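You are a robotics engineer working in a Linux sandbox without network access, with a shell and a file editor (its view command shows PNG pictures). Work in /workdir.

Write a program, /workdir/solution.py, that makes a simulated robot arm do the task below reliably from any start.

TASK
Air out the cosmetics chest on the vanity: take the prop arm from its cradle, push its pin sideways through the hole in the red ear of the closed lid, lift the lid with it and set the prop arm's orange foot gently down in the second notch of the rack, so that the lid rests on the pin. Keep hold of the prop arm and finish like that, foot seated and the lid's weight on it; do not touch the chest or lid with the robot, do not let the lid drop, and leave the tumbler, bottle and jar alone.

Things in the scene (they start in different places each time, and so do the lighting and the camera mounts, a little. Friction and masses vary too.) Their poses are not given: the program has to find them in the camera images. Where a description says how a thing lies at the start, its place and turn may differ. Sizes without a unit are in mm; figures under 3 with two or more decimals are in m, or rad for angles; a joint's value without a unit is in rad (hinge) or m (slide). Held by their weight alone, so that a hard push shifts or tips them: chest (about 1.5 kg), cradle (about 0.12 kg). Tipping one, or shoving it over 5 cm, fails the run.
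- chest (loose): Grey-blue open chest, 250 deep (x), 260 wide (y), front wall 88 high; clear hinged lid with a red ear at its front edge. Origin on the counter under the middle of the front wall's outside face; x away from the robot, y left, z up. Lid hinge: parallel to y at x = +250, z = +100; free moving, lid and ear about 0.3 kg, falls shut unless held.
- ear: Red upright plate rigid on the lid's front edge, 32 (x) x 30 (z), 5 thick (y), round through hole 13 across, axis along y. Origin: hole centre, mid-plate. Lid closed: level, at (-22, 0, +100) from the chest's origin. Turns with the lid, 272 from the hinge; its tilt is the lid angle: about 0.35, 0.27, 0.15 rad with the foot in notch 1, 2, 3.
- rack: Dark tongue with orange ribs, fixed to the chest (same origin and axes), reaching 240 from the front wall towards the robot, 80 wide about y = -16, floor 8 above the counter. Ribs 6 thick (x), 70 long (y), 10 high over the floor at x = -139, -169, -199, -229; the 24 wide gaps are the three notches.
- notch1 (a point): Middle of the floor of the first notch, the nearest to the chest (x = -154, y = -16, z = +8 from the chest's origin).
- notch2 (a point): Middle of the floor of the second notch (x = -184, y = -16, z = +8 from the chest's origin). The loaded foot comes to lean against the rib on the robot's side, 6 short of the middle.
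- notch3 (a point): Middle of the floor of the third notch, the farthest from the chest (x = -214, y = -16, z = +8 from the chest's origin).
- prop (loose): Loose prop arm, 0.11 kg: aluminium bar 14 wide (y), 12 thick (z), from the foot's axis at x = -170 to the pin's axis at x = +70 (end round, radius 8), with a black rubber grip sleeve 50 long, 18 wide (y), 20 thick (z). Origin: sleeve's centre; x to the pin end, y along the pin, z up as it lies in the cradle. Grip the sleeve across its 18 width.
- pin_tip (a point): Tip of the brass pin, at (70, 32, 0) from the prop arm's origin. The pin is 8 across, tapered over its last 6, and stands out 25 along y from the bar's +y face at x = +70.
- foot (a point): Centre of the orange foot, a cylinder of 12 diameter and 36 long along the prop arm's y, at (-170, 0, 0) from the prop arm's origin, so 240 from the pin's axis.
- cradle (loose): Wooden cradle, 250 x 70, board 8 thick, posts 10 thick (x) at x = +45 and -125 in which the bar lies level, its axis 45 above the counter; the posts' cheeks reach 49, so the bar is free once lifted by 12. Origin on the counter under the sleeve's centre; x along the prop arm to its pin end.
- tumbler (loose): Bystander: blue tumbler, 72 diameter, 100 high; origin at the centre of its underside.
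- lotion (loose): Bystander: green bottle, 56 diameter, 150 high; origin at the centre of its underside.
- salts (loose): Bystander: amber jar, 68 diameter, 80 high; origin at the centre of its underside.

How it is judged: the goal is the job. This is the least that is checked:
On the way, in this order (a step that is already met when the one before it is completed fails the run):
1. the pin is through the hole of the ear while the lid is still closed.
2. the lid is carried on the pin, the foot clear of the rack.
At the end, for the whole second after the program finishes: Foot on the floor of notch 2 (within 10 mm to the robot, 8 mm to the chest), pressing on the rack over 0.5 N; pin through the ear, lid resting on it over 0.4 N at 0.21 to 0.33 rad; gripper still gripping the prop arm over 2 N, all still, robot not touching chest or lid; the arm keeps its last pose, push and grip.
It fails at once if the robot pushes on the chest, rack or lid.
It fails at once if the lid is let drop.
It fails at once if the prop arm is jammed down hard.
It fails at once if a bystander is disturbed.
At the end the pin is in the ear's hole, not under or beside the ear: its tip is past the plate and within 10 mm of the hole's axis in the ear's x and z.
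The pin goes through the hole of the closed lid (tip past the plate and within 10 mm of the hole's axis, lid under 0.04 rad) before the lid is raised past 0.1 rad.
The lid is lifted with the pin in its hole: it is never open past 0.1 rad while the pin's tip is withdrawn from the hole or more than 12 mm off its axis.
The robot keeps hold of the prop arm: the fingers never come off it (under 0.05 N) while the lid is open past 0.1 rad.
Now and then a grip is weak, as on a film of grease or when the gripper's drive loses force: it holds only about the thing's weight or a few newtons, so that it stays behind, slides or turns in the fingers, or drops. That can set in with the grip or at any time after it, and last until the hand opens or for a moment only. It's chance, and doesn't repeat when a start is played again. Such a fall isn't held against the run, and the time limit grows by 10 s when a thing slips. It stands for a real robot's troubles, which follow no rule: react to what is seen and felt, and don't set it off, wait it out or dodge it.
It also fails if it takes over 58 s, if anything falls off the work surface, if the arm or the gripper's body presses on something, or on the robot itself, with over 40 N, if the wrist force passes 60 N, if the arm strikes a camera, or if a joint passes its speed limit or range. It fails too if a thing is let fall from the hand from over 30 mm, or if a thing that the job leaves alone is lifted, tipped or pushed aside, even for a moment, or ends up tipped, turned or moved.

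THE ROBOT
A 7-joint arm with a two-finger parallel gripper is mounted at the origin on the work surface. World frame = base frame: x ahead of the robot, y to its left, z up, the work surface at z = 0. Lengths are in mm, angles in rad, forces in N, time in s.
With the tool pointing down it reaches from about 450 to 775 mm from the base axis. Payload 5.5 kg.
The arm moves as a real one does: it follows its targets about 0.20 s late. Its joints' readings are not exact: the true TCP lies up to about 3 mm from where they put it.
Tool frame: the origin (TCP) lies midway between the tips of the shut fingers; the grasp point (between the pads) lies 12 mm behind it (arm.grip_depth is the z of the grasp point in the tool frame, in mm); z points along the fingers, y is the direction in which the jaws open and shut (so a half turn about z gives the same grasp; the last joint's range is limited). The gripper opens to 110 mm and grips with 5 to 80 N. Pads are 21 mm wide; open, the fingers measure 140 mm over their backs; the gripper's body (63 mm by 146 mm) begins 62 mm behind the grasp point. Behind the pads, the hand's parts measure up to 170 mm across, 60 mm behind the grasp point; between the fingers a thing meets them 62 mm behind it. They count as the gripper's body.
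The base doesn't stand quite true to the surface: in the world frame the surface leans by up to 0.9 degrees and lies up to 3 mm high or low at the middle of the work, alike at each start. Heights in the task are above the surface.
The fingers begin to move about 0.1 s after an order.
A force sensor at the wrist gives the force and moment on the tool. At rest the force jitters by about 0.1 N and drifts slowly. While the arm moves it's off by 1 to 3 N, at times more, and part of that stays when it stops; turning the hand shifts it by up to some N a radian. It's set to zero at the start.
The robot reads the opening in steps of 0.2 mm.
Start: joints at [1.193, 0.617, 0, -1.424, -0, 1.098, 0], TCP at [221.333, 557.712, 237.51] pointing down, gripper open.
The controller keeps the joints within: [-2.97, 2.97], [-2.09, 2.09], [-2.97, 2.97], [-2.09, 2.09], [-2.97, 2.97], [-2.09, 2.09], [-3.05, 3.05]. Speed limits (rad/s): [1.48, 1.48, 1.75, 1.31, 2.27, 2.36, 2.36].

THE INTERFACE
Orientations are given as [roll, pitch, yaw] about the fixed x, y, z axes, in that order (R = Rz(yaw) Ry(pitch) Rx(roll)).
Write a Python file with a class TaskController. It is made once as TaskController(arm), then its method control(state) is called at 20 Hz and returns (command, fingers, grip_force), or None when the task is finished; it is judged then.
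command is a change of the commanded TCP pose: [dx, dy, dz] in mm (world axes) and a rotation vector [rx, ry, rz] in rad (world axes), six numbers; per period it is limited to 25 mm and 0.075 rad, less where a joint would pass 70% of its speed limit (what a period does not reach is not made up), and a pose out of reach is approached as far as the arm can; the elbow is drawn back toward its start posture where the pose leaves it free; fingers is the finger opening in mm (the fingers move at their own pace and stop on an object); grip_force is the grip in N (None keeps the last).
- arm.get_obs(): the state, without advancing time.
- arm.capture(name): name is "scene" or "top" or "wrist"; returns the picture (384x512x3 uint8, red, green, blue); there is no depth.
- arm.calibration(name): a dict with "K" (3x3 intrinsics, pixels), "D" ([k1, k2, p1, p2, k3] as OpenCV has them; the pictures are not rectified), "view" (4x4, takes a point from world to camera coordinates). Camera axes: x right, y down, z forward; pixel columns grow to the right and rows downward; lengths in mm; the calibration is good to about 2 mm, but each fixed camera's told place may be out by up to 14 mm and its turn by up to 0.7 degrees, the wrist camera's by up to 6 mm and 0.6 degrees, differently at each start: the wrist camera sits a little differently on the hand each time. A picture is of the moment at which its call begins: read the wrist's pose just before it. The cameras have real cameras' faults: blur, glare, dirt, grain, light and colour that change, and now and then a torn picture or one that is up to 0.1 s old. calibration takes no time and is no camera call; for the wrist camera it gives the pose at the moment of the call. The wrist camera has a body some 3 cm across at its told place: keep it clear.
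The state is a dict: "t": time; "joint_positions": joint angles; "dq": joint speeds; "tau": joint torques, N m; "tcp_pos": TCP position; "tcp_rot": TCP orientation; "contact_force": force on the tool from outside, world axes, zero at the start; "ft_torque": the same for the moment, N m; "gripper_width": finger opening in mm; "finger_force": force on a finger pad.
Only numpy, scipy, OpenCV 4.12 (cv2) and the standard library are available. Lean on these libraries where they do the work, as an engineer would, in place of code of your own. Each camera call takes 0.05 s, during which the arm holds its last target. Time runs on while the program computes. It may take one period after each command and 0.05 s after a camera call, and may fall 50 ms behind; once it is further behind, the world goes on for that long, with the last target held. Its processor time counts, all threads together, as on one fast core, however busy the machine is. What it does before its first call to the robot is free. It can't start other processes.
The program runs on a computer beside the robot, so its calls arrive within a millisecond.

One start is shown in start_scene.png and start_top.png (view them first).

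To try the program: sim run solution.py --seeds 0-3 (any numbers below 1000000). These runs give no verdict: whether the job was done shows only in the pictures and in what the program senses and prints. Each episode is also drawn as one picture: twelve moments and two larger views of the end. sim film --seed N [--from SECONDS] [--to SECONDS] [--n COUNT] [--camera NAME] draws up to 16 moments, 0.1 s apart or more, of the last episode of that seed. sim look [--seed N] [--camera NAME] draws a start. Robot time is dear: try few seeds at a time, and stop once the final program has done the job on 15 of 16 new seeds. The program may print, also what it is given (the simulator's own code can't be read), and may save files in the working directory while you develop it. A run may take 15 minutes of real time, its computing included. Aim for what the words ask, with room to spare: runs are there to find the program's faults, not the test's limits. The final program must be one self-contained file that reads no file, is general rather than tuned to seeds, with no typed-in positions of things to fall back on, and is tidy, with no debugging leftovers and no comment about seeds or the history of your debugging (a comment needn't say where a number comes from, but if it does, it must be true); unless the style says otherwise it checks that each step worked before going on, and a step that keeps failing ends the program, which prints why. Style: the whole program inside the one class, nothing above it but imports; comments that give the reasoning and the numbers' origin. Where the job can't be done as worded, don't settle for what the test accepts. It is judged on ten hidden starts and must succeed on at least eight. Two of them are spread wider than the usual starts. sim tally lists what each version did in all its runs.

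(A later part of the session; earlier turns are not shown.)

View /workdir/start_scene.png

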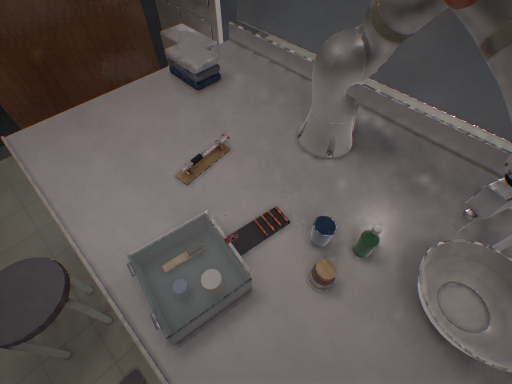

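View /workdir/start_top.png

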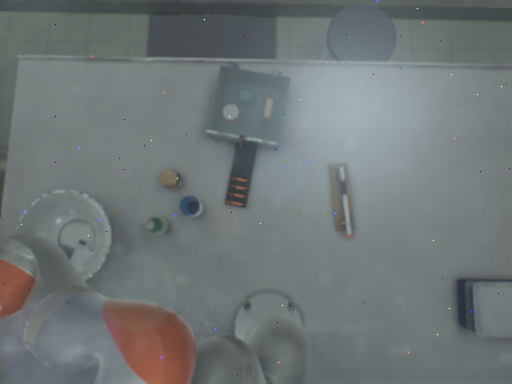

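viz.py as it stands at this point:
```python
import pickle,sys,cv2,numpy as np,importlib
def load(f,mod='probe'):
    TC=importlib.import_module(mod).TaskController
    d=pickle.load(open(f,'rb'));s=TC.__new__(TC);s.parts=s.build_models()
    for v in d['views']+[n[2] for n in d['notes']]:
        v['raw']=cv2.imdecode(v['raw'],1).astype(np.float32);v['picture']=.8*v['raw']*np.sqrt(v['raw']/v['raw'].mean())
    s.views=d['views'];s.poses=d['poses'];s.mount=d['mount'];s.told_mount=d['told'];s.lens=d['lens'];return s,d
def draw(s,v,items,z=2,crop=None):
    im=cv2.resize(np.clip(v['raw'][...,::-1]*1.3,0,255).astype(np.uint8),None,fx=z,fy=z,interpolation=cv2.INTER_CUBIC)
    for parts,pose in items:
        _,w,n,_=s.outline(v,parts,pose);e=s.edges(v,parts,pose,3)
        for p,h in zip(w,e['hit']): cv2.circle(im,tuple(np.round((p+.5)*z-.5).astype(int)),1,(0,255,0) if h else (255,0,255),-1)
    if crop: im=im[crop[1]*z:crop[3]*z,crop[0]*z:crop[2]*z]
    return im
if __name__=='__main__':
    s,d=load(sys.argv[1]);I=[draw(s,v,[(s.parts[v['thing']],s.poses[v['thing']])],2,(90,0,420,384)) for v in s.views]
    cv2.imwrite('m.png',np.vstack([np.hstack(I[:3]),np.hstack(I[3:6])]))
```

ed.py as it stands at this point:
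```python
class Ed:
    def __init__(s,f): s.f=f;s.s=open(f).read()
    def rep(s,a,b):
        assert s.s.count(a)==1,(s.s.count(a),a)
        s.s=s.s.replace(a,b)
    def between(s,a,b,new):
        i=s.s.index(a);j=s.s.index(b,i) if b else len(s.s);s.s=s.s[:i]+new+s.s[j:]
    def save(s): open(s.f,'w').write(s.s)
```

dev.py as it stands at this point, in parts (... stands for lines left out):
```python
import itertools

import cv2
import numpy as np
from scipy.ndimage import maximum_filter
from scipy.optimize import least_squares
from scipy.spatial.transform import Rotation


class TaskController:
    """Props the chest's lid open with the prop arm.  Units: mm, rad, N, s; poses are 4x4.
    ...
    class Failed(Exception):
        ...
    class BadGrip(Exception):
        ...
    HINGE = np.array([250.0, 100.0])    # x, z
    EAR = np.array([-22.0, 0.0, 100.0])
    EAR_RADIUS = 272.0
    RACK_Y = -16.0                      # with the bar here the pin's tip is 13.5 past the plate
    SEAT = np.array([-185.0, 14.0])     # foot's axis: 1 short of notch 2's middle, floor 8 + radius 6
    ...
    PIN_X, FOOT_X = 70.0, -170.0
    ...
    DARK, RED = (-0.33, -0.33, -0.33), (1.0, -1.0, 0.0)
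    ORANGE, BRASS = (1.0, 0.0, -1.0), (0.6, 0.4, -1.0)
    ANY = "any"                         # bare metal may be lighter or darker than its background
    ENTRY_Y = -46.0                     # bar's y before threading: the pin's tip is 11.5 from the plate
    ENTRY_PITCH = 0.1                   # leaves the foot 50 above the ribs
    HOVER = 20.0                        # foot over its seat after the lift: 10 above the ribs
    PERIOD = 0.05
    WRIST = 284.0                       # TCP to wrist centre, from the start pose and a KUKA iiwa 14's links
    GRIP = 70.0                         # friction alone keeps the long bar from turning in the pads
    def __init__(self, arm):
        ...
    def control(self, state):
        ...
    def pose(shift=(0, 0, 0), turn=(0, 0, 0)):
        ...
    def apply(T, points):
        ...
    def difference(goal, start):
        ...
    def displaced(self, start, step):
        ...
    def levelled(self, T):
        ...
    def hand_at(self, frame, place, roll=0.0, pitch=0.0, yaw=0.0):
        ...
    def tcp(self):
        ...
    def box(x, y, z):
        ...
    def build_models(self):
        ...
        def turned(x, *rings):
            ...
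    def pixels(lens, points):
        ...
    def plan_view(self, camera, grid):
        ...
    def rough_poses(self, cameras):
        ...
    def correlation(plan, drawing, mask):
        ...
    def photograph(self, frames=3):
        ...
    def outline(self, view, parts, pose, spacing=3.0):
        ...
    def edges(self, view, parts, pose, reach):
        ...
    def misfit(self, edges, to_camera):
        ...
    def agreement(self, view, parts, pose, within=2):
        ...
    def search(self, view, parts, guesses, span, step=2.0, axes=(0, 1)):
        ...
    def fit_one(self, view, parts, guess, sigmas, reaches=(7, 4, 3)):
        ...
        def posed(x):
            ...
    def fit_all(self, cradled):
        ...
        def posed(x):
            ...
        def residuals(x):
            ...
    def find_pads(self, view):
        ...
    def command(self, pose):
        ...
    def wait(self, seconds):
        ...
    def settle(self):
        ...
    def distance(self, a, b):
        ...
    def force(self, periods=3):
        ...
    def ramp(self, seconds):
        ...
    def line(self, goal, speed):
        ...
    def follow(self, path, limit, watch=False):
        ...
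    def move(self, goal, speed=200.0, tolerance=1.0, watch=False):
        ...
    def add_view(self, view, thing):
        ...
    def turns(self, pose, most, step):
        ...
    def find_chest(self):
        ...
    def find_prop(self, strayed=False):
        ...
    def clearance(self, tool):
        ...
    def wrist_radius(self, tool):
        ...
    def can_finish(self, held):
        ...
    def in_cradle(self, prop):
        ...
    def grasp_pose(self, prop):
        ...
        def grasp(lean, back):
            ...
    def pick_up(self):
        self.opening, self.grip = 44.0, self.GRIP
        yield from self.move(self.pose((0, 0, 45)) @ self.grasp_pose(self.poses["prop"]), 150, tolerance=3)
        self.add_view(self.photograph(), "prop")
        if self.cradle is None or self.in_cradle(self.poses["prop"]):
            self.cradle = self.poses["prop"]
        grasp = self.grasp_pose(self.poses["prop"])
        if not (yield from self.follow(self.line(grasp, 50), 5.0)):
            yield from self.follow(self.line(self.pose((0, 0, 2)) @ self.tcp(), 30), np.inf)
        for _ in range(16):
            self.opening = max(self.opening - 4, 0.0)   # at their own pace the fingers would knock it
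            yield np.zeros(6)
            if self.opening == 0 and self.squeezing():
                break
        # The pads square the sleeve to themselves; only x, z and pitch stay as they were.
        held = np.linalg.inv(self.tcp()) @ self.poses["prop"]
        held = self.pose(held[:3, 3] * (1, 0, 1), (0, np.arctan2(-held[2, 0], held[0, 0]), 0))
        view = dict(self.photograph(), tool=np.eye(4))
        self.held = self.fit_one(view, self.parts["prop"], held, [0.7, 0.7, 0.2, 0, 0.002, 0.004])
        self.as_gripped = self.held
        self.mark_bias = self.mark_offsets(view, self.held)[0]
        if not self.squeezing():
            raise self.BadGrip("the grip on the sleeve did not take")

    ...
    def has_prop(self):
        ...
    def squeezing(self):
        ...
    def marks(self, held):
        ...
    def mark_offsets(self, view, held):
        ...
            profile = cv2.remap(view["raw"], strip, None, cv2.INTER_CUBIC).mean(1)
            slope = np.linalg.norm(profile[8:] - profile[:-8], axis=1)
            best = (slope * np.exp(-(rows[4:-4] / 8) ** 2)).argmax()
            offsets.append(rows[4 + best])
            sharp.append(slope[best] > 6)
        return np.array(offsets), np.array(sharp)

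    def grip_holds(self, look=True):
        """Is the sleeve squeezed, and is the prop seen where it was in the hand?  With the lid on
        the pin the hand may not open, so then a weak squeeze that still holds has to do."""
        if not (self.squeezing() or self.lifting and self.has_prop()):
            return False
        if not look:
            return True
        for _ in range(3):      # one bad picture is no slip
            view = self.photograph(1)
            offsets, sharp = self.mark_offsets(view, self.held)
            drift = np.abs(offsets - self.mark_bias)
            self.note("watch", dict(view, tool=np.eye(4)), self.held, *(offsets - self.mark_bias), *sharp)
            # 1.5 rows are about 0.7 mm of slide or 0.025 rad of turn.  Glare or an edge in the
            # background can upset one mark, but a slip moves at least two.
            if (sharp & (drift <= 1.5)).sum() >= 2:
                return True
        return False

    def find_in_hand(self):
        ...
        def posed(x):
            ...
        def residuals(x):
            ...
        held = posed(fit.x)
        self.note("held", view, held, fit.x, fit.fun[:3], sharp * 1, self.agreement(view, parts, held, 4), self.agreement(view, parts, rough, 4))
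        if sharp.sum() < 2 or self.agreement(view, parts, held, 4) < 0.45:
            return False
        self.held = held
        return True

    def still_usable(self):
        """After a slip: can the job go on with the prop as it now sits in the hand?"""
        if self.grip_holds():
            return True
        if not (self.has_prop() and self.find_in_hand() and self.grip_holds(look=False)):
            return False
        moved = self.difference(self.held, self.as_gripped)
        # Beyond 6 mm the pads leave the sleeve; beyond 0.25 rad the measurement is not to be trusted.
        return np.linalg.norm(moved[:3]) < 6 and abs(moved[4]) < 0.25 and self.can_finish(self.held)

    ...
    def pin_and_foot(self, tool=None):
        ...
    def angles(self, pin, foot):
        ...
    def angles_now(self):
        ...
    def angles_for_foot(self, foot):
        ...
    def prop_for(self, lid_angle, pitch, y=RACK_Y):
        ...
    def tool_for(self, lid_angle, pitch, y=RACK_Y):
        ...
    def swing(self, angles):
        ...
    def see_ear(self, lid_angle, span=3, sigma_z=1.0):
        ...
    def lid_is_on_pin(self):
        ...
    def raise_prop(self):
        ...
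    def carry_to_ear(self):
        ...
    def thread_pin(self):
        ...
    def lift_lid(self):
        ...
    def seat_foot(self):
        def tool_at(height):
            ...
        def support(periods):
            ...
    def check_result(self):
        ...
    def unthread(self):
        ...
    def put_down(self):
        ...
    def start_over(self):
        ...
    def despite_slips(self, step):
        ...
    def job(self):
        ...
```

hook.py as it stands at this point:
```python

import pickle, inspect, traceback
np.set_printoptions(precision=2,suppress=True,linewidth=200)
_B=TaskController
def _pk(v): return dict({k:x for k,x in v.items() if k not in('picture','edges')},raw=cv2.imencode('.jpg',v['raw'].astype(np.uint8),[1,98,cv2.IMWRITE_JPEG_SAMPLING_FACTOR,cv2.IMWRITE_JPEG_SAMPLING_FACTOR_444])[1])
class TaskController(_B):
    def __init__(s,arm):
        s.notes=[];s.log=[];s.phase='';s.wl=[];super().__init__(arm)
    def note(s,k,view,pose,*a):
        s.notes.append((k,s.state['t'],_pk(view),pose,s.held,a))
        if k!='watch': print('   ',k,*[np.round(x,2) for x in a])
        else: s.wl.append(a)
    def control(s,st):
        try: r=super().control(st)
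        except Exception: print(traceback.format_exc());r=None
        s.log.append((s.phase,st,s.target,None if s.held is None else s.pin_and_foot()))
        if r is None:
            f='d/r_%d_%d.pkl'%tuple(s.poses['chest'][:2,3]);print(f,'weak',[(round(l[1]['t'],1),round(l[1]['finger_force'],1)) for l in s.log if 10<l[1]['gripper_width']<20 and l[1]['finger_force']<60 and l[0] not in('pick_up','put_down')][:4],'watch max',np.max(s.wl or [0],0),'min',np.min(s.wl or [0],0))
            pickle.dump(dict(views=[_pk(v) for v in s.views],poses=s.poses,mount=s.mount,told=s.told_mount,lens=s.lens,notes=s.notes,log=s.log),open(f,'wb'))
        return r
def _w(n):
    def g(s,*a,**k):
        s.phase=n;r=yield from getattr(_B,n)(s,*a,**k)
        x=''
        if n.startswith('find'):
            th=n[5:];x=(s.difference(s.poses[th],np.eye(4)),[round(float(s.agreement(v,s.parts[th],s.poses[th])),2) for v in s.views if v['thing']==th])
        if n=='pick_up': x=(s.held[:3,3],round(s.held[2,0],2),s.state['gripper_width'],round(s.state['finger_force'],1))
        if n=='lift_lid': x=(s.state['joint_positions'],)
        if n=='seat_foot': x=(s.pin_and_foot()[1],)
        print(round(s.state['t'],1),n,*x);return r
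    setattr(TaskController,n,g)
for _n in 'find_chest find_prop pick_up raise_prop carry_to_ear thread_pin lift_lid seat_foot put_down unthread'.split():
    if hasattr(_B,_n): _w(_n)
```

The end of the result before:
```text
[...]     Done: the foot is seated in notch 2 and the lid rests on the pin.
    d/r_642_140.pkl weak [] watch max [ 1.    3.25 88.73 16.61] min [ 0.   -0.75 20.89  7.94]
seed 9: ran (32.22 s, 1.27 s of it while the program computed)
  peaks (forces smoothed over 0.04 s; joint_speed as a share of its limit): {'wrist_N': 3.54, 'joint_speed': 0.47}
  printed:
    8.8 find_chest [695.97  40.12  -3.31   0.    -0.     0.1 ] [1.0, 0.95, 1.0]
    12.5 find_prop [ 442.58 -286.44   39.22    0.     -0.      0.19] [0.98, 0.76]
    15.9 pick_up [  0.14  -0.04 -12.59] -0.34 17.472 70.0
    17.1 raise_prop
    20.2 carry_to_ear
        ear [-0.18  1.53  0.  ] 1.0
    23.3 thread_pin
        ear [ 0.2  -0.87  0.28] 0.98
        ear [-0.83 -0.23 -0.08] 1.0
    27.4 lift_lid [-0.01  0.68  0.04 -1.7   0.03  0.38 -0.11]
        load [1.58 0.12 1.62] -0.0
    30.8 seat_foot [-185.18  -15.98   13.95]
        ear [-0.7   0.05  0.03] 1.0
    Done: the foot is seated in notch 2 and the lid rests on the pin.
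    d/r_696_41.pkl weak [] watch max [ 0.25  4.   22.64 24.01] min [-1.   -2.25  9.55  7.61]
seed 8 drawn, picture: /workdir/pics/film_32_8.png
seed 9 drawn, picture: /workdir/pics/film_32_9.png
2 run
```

```bash
cd /workdir; cat > t4.py <<'E'
from viz import *
np.set_printoptions(precision=1,suppress=True,linewidth=220)
O=[]
for f in ('655_0','648_4','642_140','696_41'):
    s,d=load(f'd/r_{f}.pkl');N=[n for n in d['notes'] if n[0]=='watch'];R=[]
    for n in N:
        v=n[2];rows=np.arange(-8,8.1,.25)
        P=np.array([cv2.remap(v['raw'],np.float32(l+rows[:,None,None]*(0,1)),None,cv2.INTER_CUBIC).mean(1) for l in s.marks(n[3])])
        sat=(P[...,1]-P[...,2])/(P[...,1]+P[...,2]+10)
        a=sat[1,8:]-sat[1,:-8];b=sat[2,:-8]-sat[2,8:]
        w=np.sqrt(a.clip(0)*b.clip(0))
        R.append([*s.mark_offsets(v,n[3])[0],rows[4+(a+b).argmax()],100*(a+b).max()])
    print(f);print(np.array(R).T)
    O.append(np.hstack([draw(s,n[2],[(s.parts['prop'],n[3])],2,(120,40,280,270)) for n in [N[i] for i in np.linspace(0,len(N)-1,6).astype(int)]]))
cv2.imwrite('m.png',np.vstack(O))
E
python3 t4.py
```

View /workdir/m.png

```text
655_0
[[ 1.    1.25  1.25  1.    1.25  1.25  1.25  1.25  1.5   1.25  1.25  1.5   1.25  1.25  1.25  1.25  1.25  1.25  1.    1.25  1.25]
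 [-1.5  -1.25 -1.25 -1.5  -1.25 -1.5  -1.75 -1.75 -1.75 -1.75 -0.25  0.    0.5   0.   -0.25 -0.25 -0.75  0.   -1.25 -6.75 -3.25]
 [ 0.    0.5   0.5   0.25  0.25  0.25  1.75 -0.75  0.    0.    1.75  1.5   0.5   0.5   1.5   2.25  1.5   0.25  0.    0.5  -2.  ]
 [20.01 21.64 23.53 21.63 22.58 20.22 23.28 21.42 19.03 18.7  17.36 17.97 19.66 17.02 18.02 16.94 16.71 20.6  18.61 15.81 17.18]]
648_4
[[ 1.    1.    1.25  1.25  1.    1.    3.    0.5   2.    1.25  0.25  1.    2.25  2.    3.25  2.5   1.5   2.5   2.25  1.25  2.    2.    2.5   3.25  1.25  1.25  2.25]
 [ 1.    0.75  0.5   1.   -0.5  -1.25 -1.   -0.75  1.25  0.    2.75  2.75 -0.5  -1.25 -1.5  -0.5  -0.75 -1.   -1.25 -1.   -0.5   0.25 -1.    2.   -2.25 -4.5  -6.  ]
 [ 0.25  1.25  2.25 -0.5   3.25  1.5  -0.5   1.    2.25 -0.5   2.5   2.5   0.5  -2.    0.75  1.    1.25  2.25  1.25  1.25  0.75  0.75  1.    1.5   1.    1.75  2.5 ]
 [ 8.73 12.33 13.87  9.24  7.55  8.52 10.73 10.36 10.53 10.18 12.3  12.77 12.97 11.42 14.98 11.56 12.7  11.49 13.36 10.78 14.83 10.06 10.61 11.93 11.84 12.61 13.79]]
642_140
[[ 1.25  1.5   1.75  1.5   1.5   1.5   1.5   1.5   1.75  2.    2.5   2.    2.    2.    1.75  2.    2.    1.75  1.75  2.    2.5   2.5   2.    2.    2.    1.75  2.    1.75]
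 [-1.   -0.25  0.25  0.    0.25  0.    0.    0.    0.25  0.    0.   -0.25  2.    1.5   1.25  1.25  1.5   0.25  0.25 -0.25 -0.25  0.   -0.25 -2.   -1.75 -0.5   2.    2.  ]
 [-0.25 -0.25  0.   -0.25  0.   -0.25 -0.25 -0.25  0.25 -0.25  0.    1.    0.25  1.25  1.5  -0.5  -0.5   1.25 -0.25 -1.25  0.25  0.25 -0.5   0.    0.   -0.25  0.    1.75]
 [13.99 14.63 15.31 15.1  15.77 15.68 15.15 17.24 15.45 15.67 15.35 13.42 13.21 13.39 12.99 13.31 13.16 11.48 13.33 12.41 13.07 11.91 13.64 10.37 13.33 10.7  14.25 13.06]]
696_41
[[ 1.5   1.5   1.75  0.75  1.25  1.    1.75  1.25  1.75  1.75  1.75  1.75  1.5   1.5   1.75  1.5   1.5   1.5   1.75  1.75  1.5   1.5   1.75  1.75]
 [-1.    0.75  0.75  1.    0.75  0.75  1.    1.    2.5  -2.25 -2.25 -2.25 -2.25  0.5   1.   -2.5  -0.75 -0.5  -0.25  0.5  -1.5  -0.75  3.    3.  ]
 [-0.75 -0.5   1.25  0.75  0.5   0.5   0.5  -0.75 -1.5  -0.5  -1.25 -1.25 -0.25  0.75 -1.25 -2.25 -1.25 -1.25 -2.25 -0.25  2.25  1.    2.25  2.25]
 [ 8.97 10.53 10.07 10.1  10.57  9.54  9.75 11.67 11.38 11.14 14.31 14.45 11.92  9.02  9.64  8.98  9.47  8.7   8.44  8.17 10.14  9.04 10.77 12.03]]
```

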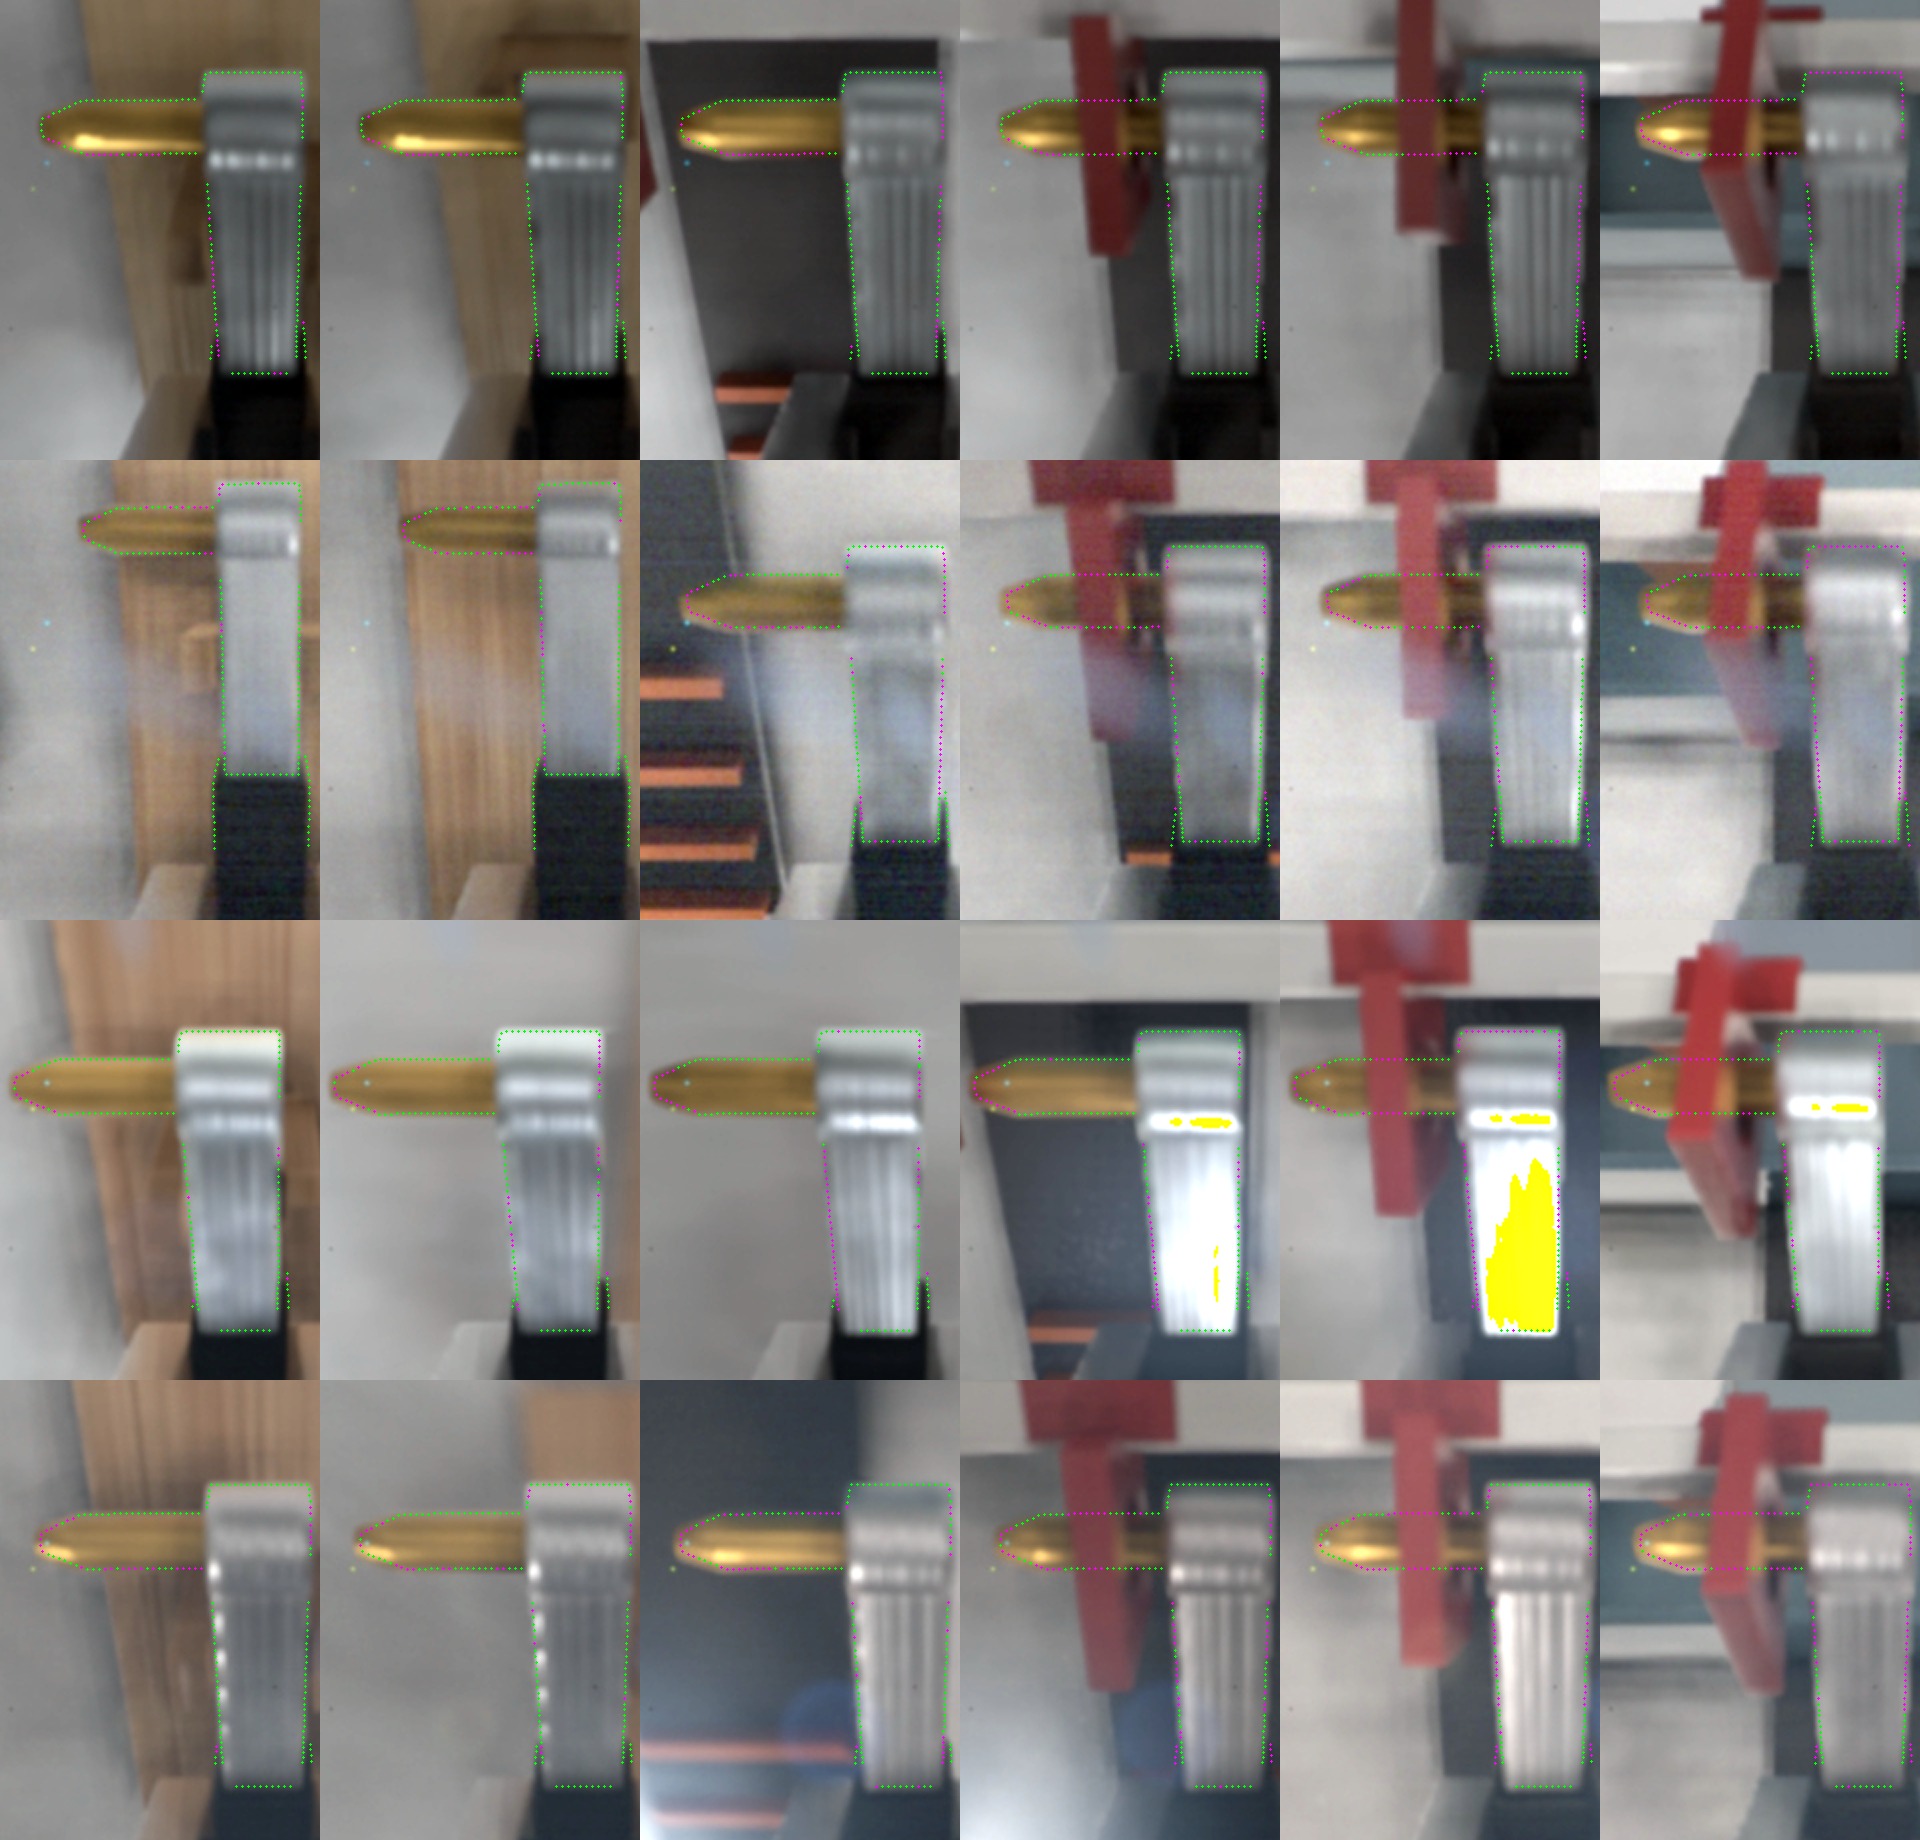

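```bash
cd /workdir; python3 - <<'E'
from ed import Ed
e=Ed('dev.py')
e.rep("import maximum_filter","import gaussian_filter1d, maximum_filter")
e.between('        """By how many rows sleeve',"    def grip_holds",'''        """By how many rows sleeve and pin are seen off their places; NaN if not within 8 rows."""
        rows = np.arange(-16, 16.1, 0.25)
        sleeve, *sides = (cv2.remap(view["raw"], np.float32(line + rows[:, None, None] * (0, 1)), None,
                                    cv2.INTER_LINEAR).mean(1) for line in self.marks(held))
        # The sleeve is darker than the bar.  The pin is told by its yellowness, which glints and
        # grey edges behind it hardly change.
        far, near = ((p[:, 1] - p[:, 2]) / (p[:, 1] + p[:, 2] + 10) for p in sides)
        slopes = np.array([gaussian_filter1d(-sleeve.mean(1), 6, order=1),
                           gaussian_filter1d(100 * (far - near), 10, order=1)]) / 0.25
        slopes, rows = slopes[:, 32:-32], rows[32:-32]
        offsets = rows[slopes.argmax(1)]
        return np.where((slopes.max(1) > 1) & (np.abs(offsets) < 8), offsets, np.nan)

''')
e.rep("self.mark_offsets(view, self.held)[0]","np.nan_to_num(self.mark_offsets(view, self.held))")
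e.between("            offsets, sharpness = self.mark_offsets(view, self.held)","                return True",'''            sleeve, pin = self.mark_offsets(view, self.held) - self.mark_bias
            self.note("watch", dict(view, tool=np.eye(4)), self.held, sleeve, pin)
            # A turn of 0.025 rad shifts the sleeve's edge by 1.5 rows and the pin by 2.4.  Glare on
            # the bar can shift the first alone.
            if abs(sleeve) <= 1.5 or (abs(sleeve) <= 3 and abs(pin) <= 1.25):
''')
e.between("        for _ in range(2):\n            offsets, sharp","    def still_usable",'''        misfit = np.inf
        for _ in range(2):
            offsets = self.mark_offsets(view, turned(angle)) - self.mark_bias
            if np.isnan(offsets).any():
                break
            rates = (self.marks(turned(angle + 0.01)) - self.marks(turned(angle)))[:2, :, 1].mean(1) / 0.01
            change = rates @ offsets / (rates @ rates)
            angle, misfit = angle + change, np.abs(offsets - change * rates).max()
        self.held = turned(angle)
        self.note("held", view, self.held, angle, misfit)
        return misfit < 1.2

''')
e.save()
e=Ed('hook.py');e.rep("v['raw'].astype","v['raw'].clip(0,255).astype");e.s=e.s.replace('np.max(','np.nanmax(').replace('np.min(','np.nanmin(');e.save()
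E
cat dev.py hook.py > probe.py; python3 - <<'E'
from viz import *
np.set_printoptions(precision=2,suppress=True,linewidth=220)
for f in ('655_0','648_4','642_140','696_41'):
    s,d=load(f'd/r_{f}.pkl');print(np.array([s.mark_offsets(n[2],n[3]) for n in d['notes'] if n[0]=='watch']).T)
E
cat > fault.py <<'E'

_H=TaskController
class TaskController(_H):
    t0=None;over=False
    def control(s,st):
        r=super().control(st)
        if r is None: return r
        ph,delay,dur,op=FAULT
        if s.t0 is None and s.phase==ph: s.t0=st['t']+delay
        if s.t0 and st['t']>s.t0 and not s.over:
            if st['t']>s.t0+dur or r[1]>20: s.over=True
            else: return r[0],op,5.
        return r
E
cat > ft.sh <<'E'
(cat dev.py hook.py fault.py; echo "FAULT=$2") > inject.py; echo "## $2"; sim run inject.py --seeds $1 | grep -v '^1 run'
E
bash ft.sh 3 "('carry_to_ear',1.0,99,0)"; bash ft.sh 9 "('carry_to_ear',1.6,.4,24)"; bash ft.sh 0 "('lift_lid',2.2,99,0)"
```

```text
[[ 0.5   0.5   0.25  0.25  0.75  0.75  1.    0.75  1.    0.75  0.75  1.    0.75  0.75  0.75  0.5   0.5   0.5   0.5   0.75  0.75]
 [ 0.75  0.75  0.75  0.75  0.5   0.75  1.5   0.    0.25  0.25  1.    1.25  0.75  0.5   0.75  0.75  0.75  0.    0.    0.25 -0.25]]
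[[ 1.5   1.25  1.25  1.25  1.    1.    2.25  1.25  1.75  1.5   1.    1.25  1.75  2.5   2.25  1.5   1.25  2.    1.5   1.5   1.75  1.75  2.    2.25  1.75  1.5   2.  ]
 [-0.75  0.5   0.5   0.25  0.5  -0.25  0.75  0.75  1.25  0.    1.75  0.75  1.25 -0.5   0.25  0.25  0.75  1.    0.5   1.    0.5   1.25  0.75  0.5   0.5   0.75  1.25]]
[[ 1.    1.25  1.25  1.25  1.25  1.    1.    1.25  1.5   1.75  2.    1.75  1.75  2.    1.75  1.75  1.75  1.75  1.75  2.25  2.5   2.75  2.    2.    1.75  1.5   1.75  1.5 ]
 [-0.25  0.    0.    0.    0.    0.   -0.25 -0.25  0.    0.    0.25  0.25  0.5   0.25  0.25  0.25  0.25  0.5  -0.25 -0.25 -0.25 -0.25 -0.5  -0.25  0.25  0.    0.25  1.  ]]
[[ 1.    1.    1.    0.5   1.    0.75  1.    1.    1.25  1.5   1.5   1.5   1.5   1.5   1.5   1.25  1.25  1.25  1.5   1.75  1.5   1.25  1.25  1.  ]
 [ 0.    0.    0.25  0.25  0.25  0.    0.    0.    0.5   0.5   0.    0.25  0.5   0.   -0.25 -1.   -0.75 -0.75 -0.5  -1.    0.    0.    1.25  1.75]]
## ('carry_to_ear',1.0,99,0)
seed 3: ran (44.88 s, 1.68 s of it while the program computed)
  peaks (forces smoothed over 0.04 s; joint_speed as a share of its limit): {'wrist_N': 5.74, 'joint_speed': 0.65}
  printed:
    9.1 find_chest [688.51 -37.46  -3.33   0.     0.     0.03] [1.0, 1.0, 0.96]
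    12.2 find_prop [ 521.55 -245.43   40.56    0.     -0.     -0.3 ] [0.97, 0.74]
    15.7 pick_up [  0.01  -0.24 -12.66] -0.34 17.472 70.0
    16.9 raise_prop
        held -0.01 0.12
    18.6 s: the prop slipped in the fingers; gripping it anew.
    22.0 put_down
    25.9 find_prop [ 530.42 -136.47    7.08    0.     -0.03    0.06] [0.96, 0.85]
    29.4 pick_up [-2.86 -0.56 -4.82] -0.34 17.316 70.0
    31.2 raise_prop
    32.5 carry_to_ear
        ear [0.4  0.61 0.  ] 0.99
    35.6 thread_pin
        ear [-0.16 -0.79  0.2 ] 0.93
        ear [-1.06  0.24 -0.29] 0.92
    39.6 lift_lid [-0.15  0.66  0.06 -1.73  0.05  0.38 -0.18]
        load [ 0.97 -0.1   2.76] 0.17
    43.4 seat_foot [-184.99  -15.98   13.97]
        ear [-0.91  0.4  -0.11] 0.96
    Done: the foot is seated in notch 2 and the lid rests on the pin.
    d/r_689_-36.pkl weak [(18.0, 5.0), (18.1, 5.0), (18.1, 5.0), (18.2, 5.0)] watch max [0.75 1.25] min [-0.5  0. ]
seed 3 drawn, picture: /workdir/pics/film_33_3.png
## ('carry_to_ear',1.6,.4,24)
seed 9: ran (48.73 s, 3.67 s of it while the program computed)
  peaks (forces smoothed over 0.04 s; joint_speed as a share of its limit): {'wrist_N': 5.78, 'joint_speed': 0.63}
  printed:
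    8.7 find_chest [695.93  40.15  -3.25   0.    -0.     0.1 ] [1.0, 0.93, 1.0]
    12.4 find_prop [ 442.53 -286.47   39.26    0.     -0.      0.19] [0.97, 0.77]
    15.8 pick_up [  0.07   0.02 -12.5 ] -0.34 17.472 70.0
    17.0 raise_prop
    19.2 s: the prop slipped in the fingers; gripping it anew.
    23.2 find_prop [545.1  -58.1    7.98   0.01  -0.03   0.33] [0.96, 0.9]
    26.9 s: the grip on the sleeve did not take; gripping it anew.
    31.2 find_prop [544.97 -57.84   6.89   0.01  -0.03   0.33] [0.95, 0.77]
    34.8 s: the grip on the sleeve did not take; gripping it anew.
    39.2 find_prop [544.97 -57.83   6.81   0.01  -0.03   0.33] [0.95, 0.76]
    42.8 s: the grip on the sleeve did not take; gripping it anew.
    47.2 find_prop [544.95 -57.85   6.91   0.01  -0.03   0.33] [0.97, 0.77]
    Giving up: the prop arm slipped in four grips running.
    d/r_696_40.pkl weak [(18.7, 5.0), (18.7, 5.0), (19.2, 0.0)] watch max [0.5 0.5] min [0. 0.]
seed 9 drawn, picture: /workdir/pics/film_34_9.png
## ('lift_lid',2.2,99,0)
seed 0: ran (33.27 s, 1.37 s of it while the program computed)
  peaks (forces smoothed over 0.04 s; joint_speed as a share of its limit): {'wrist_N': 3.13, 'joint_speed': 0.49}
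  printed:
    8.4 find_chest [694.75 118.41  -2.35   0.01  -0.    -0.18] [1.0, 0.97, 0.9]
    12.0 find_prop [ 556.98 -211.32   39.91    0.     -0.      0.35] [0.98, 0.78]
    15.5 pick_up [ -0.16  -0.18 -12.63] -0.34 17.472 70.0
    17.4 raise_prop
    20.4 carry_to_ear
        ear [-0.31  1.18 -0.  ] 1.0
    23.5 thread_pin
        ear [ 0.2  -0.37  0.21] 0.95
        ear [-0.62 -0.22 -0.02] 1.0
    27.6 lift_lid [ 0.35  0.71 -0.16 -1.66 -0.11  0.43  0.51]
        load [ 0.31 -0.23  2.01] -1.19
    31.8 seat_foot [-185.2   -16.11   12.48]
        ear [-0.63 -0.16 -0.15] 1.0
    Done: the foot is seated in notch 2 and the lid rests on the pin.
    d/r_695_118.pkl weak [(25.8, 5.0), (25.9, 5.0), (25.9, 5.0), (26.0, 5.0)] watch max [0.25 0.5 ] min [-1.5  -0.75]
seed 0 drawn, picture: /workdir/pics/film_35_0.png
```

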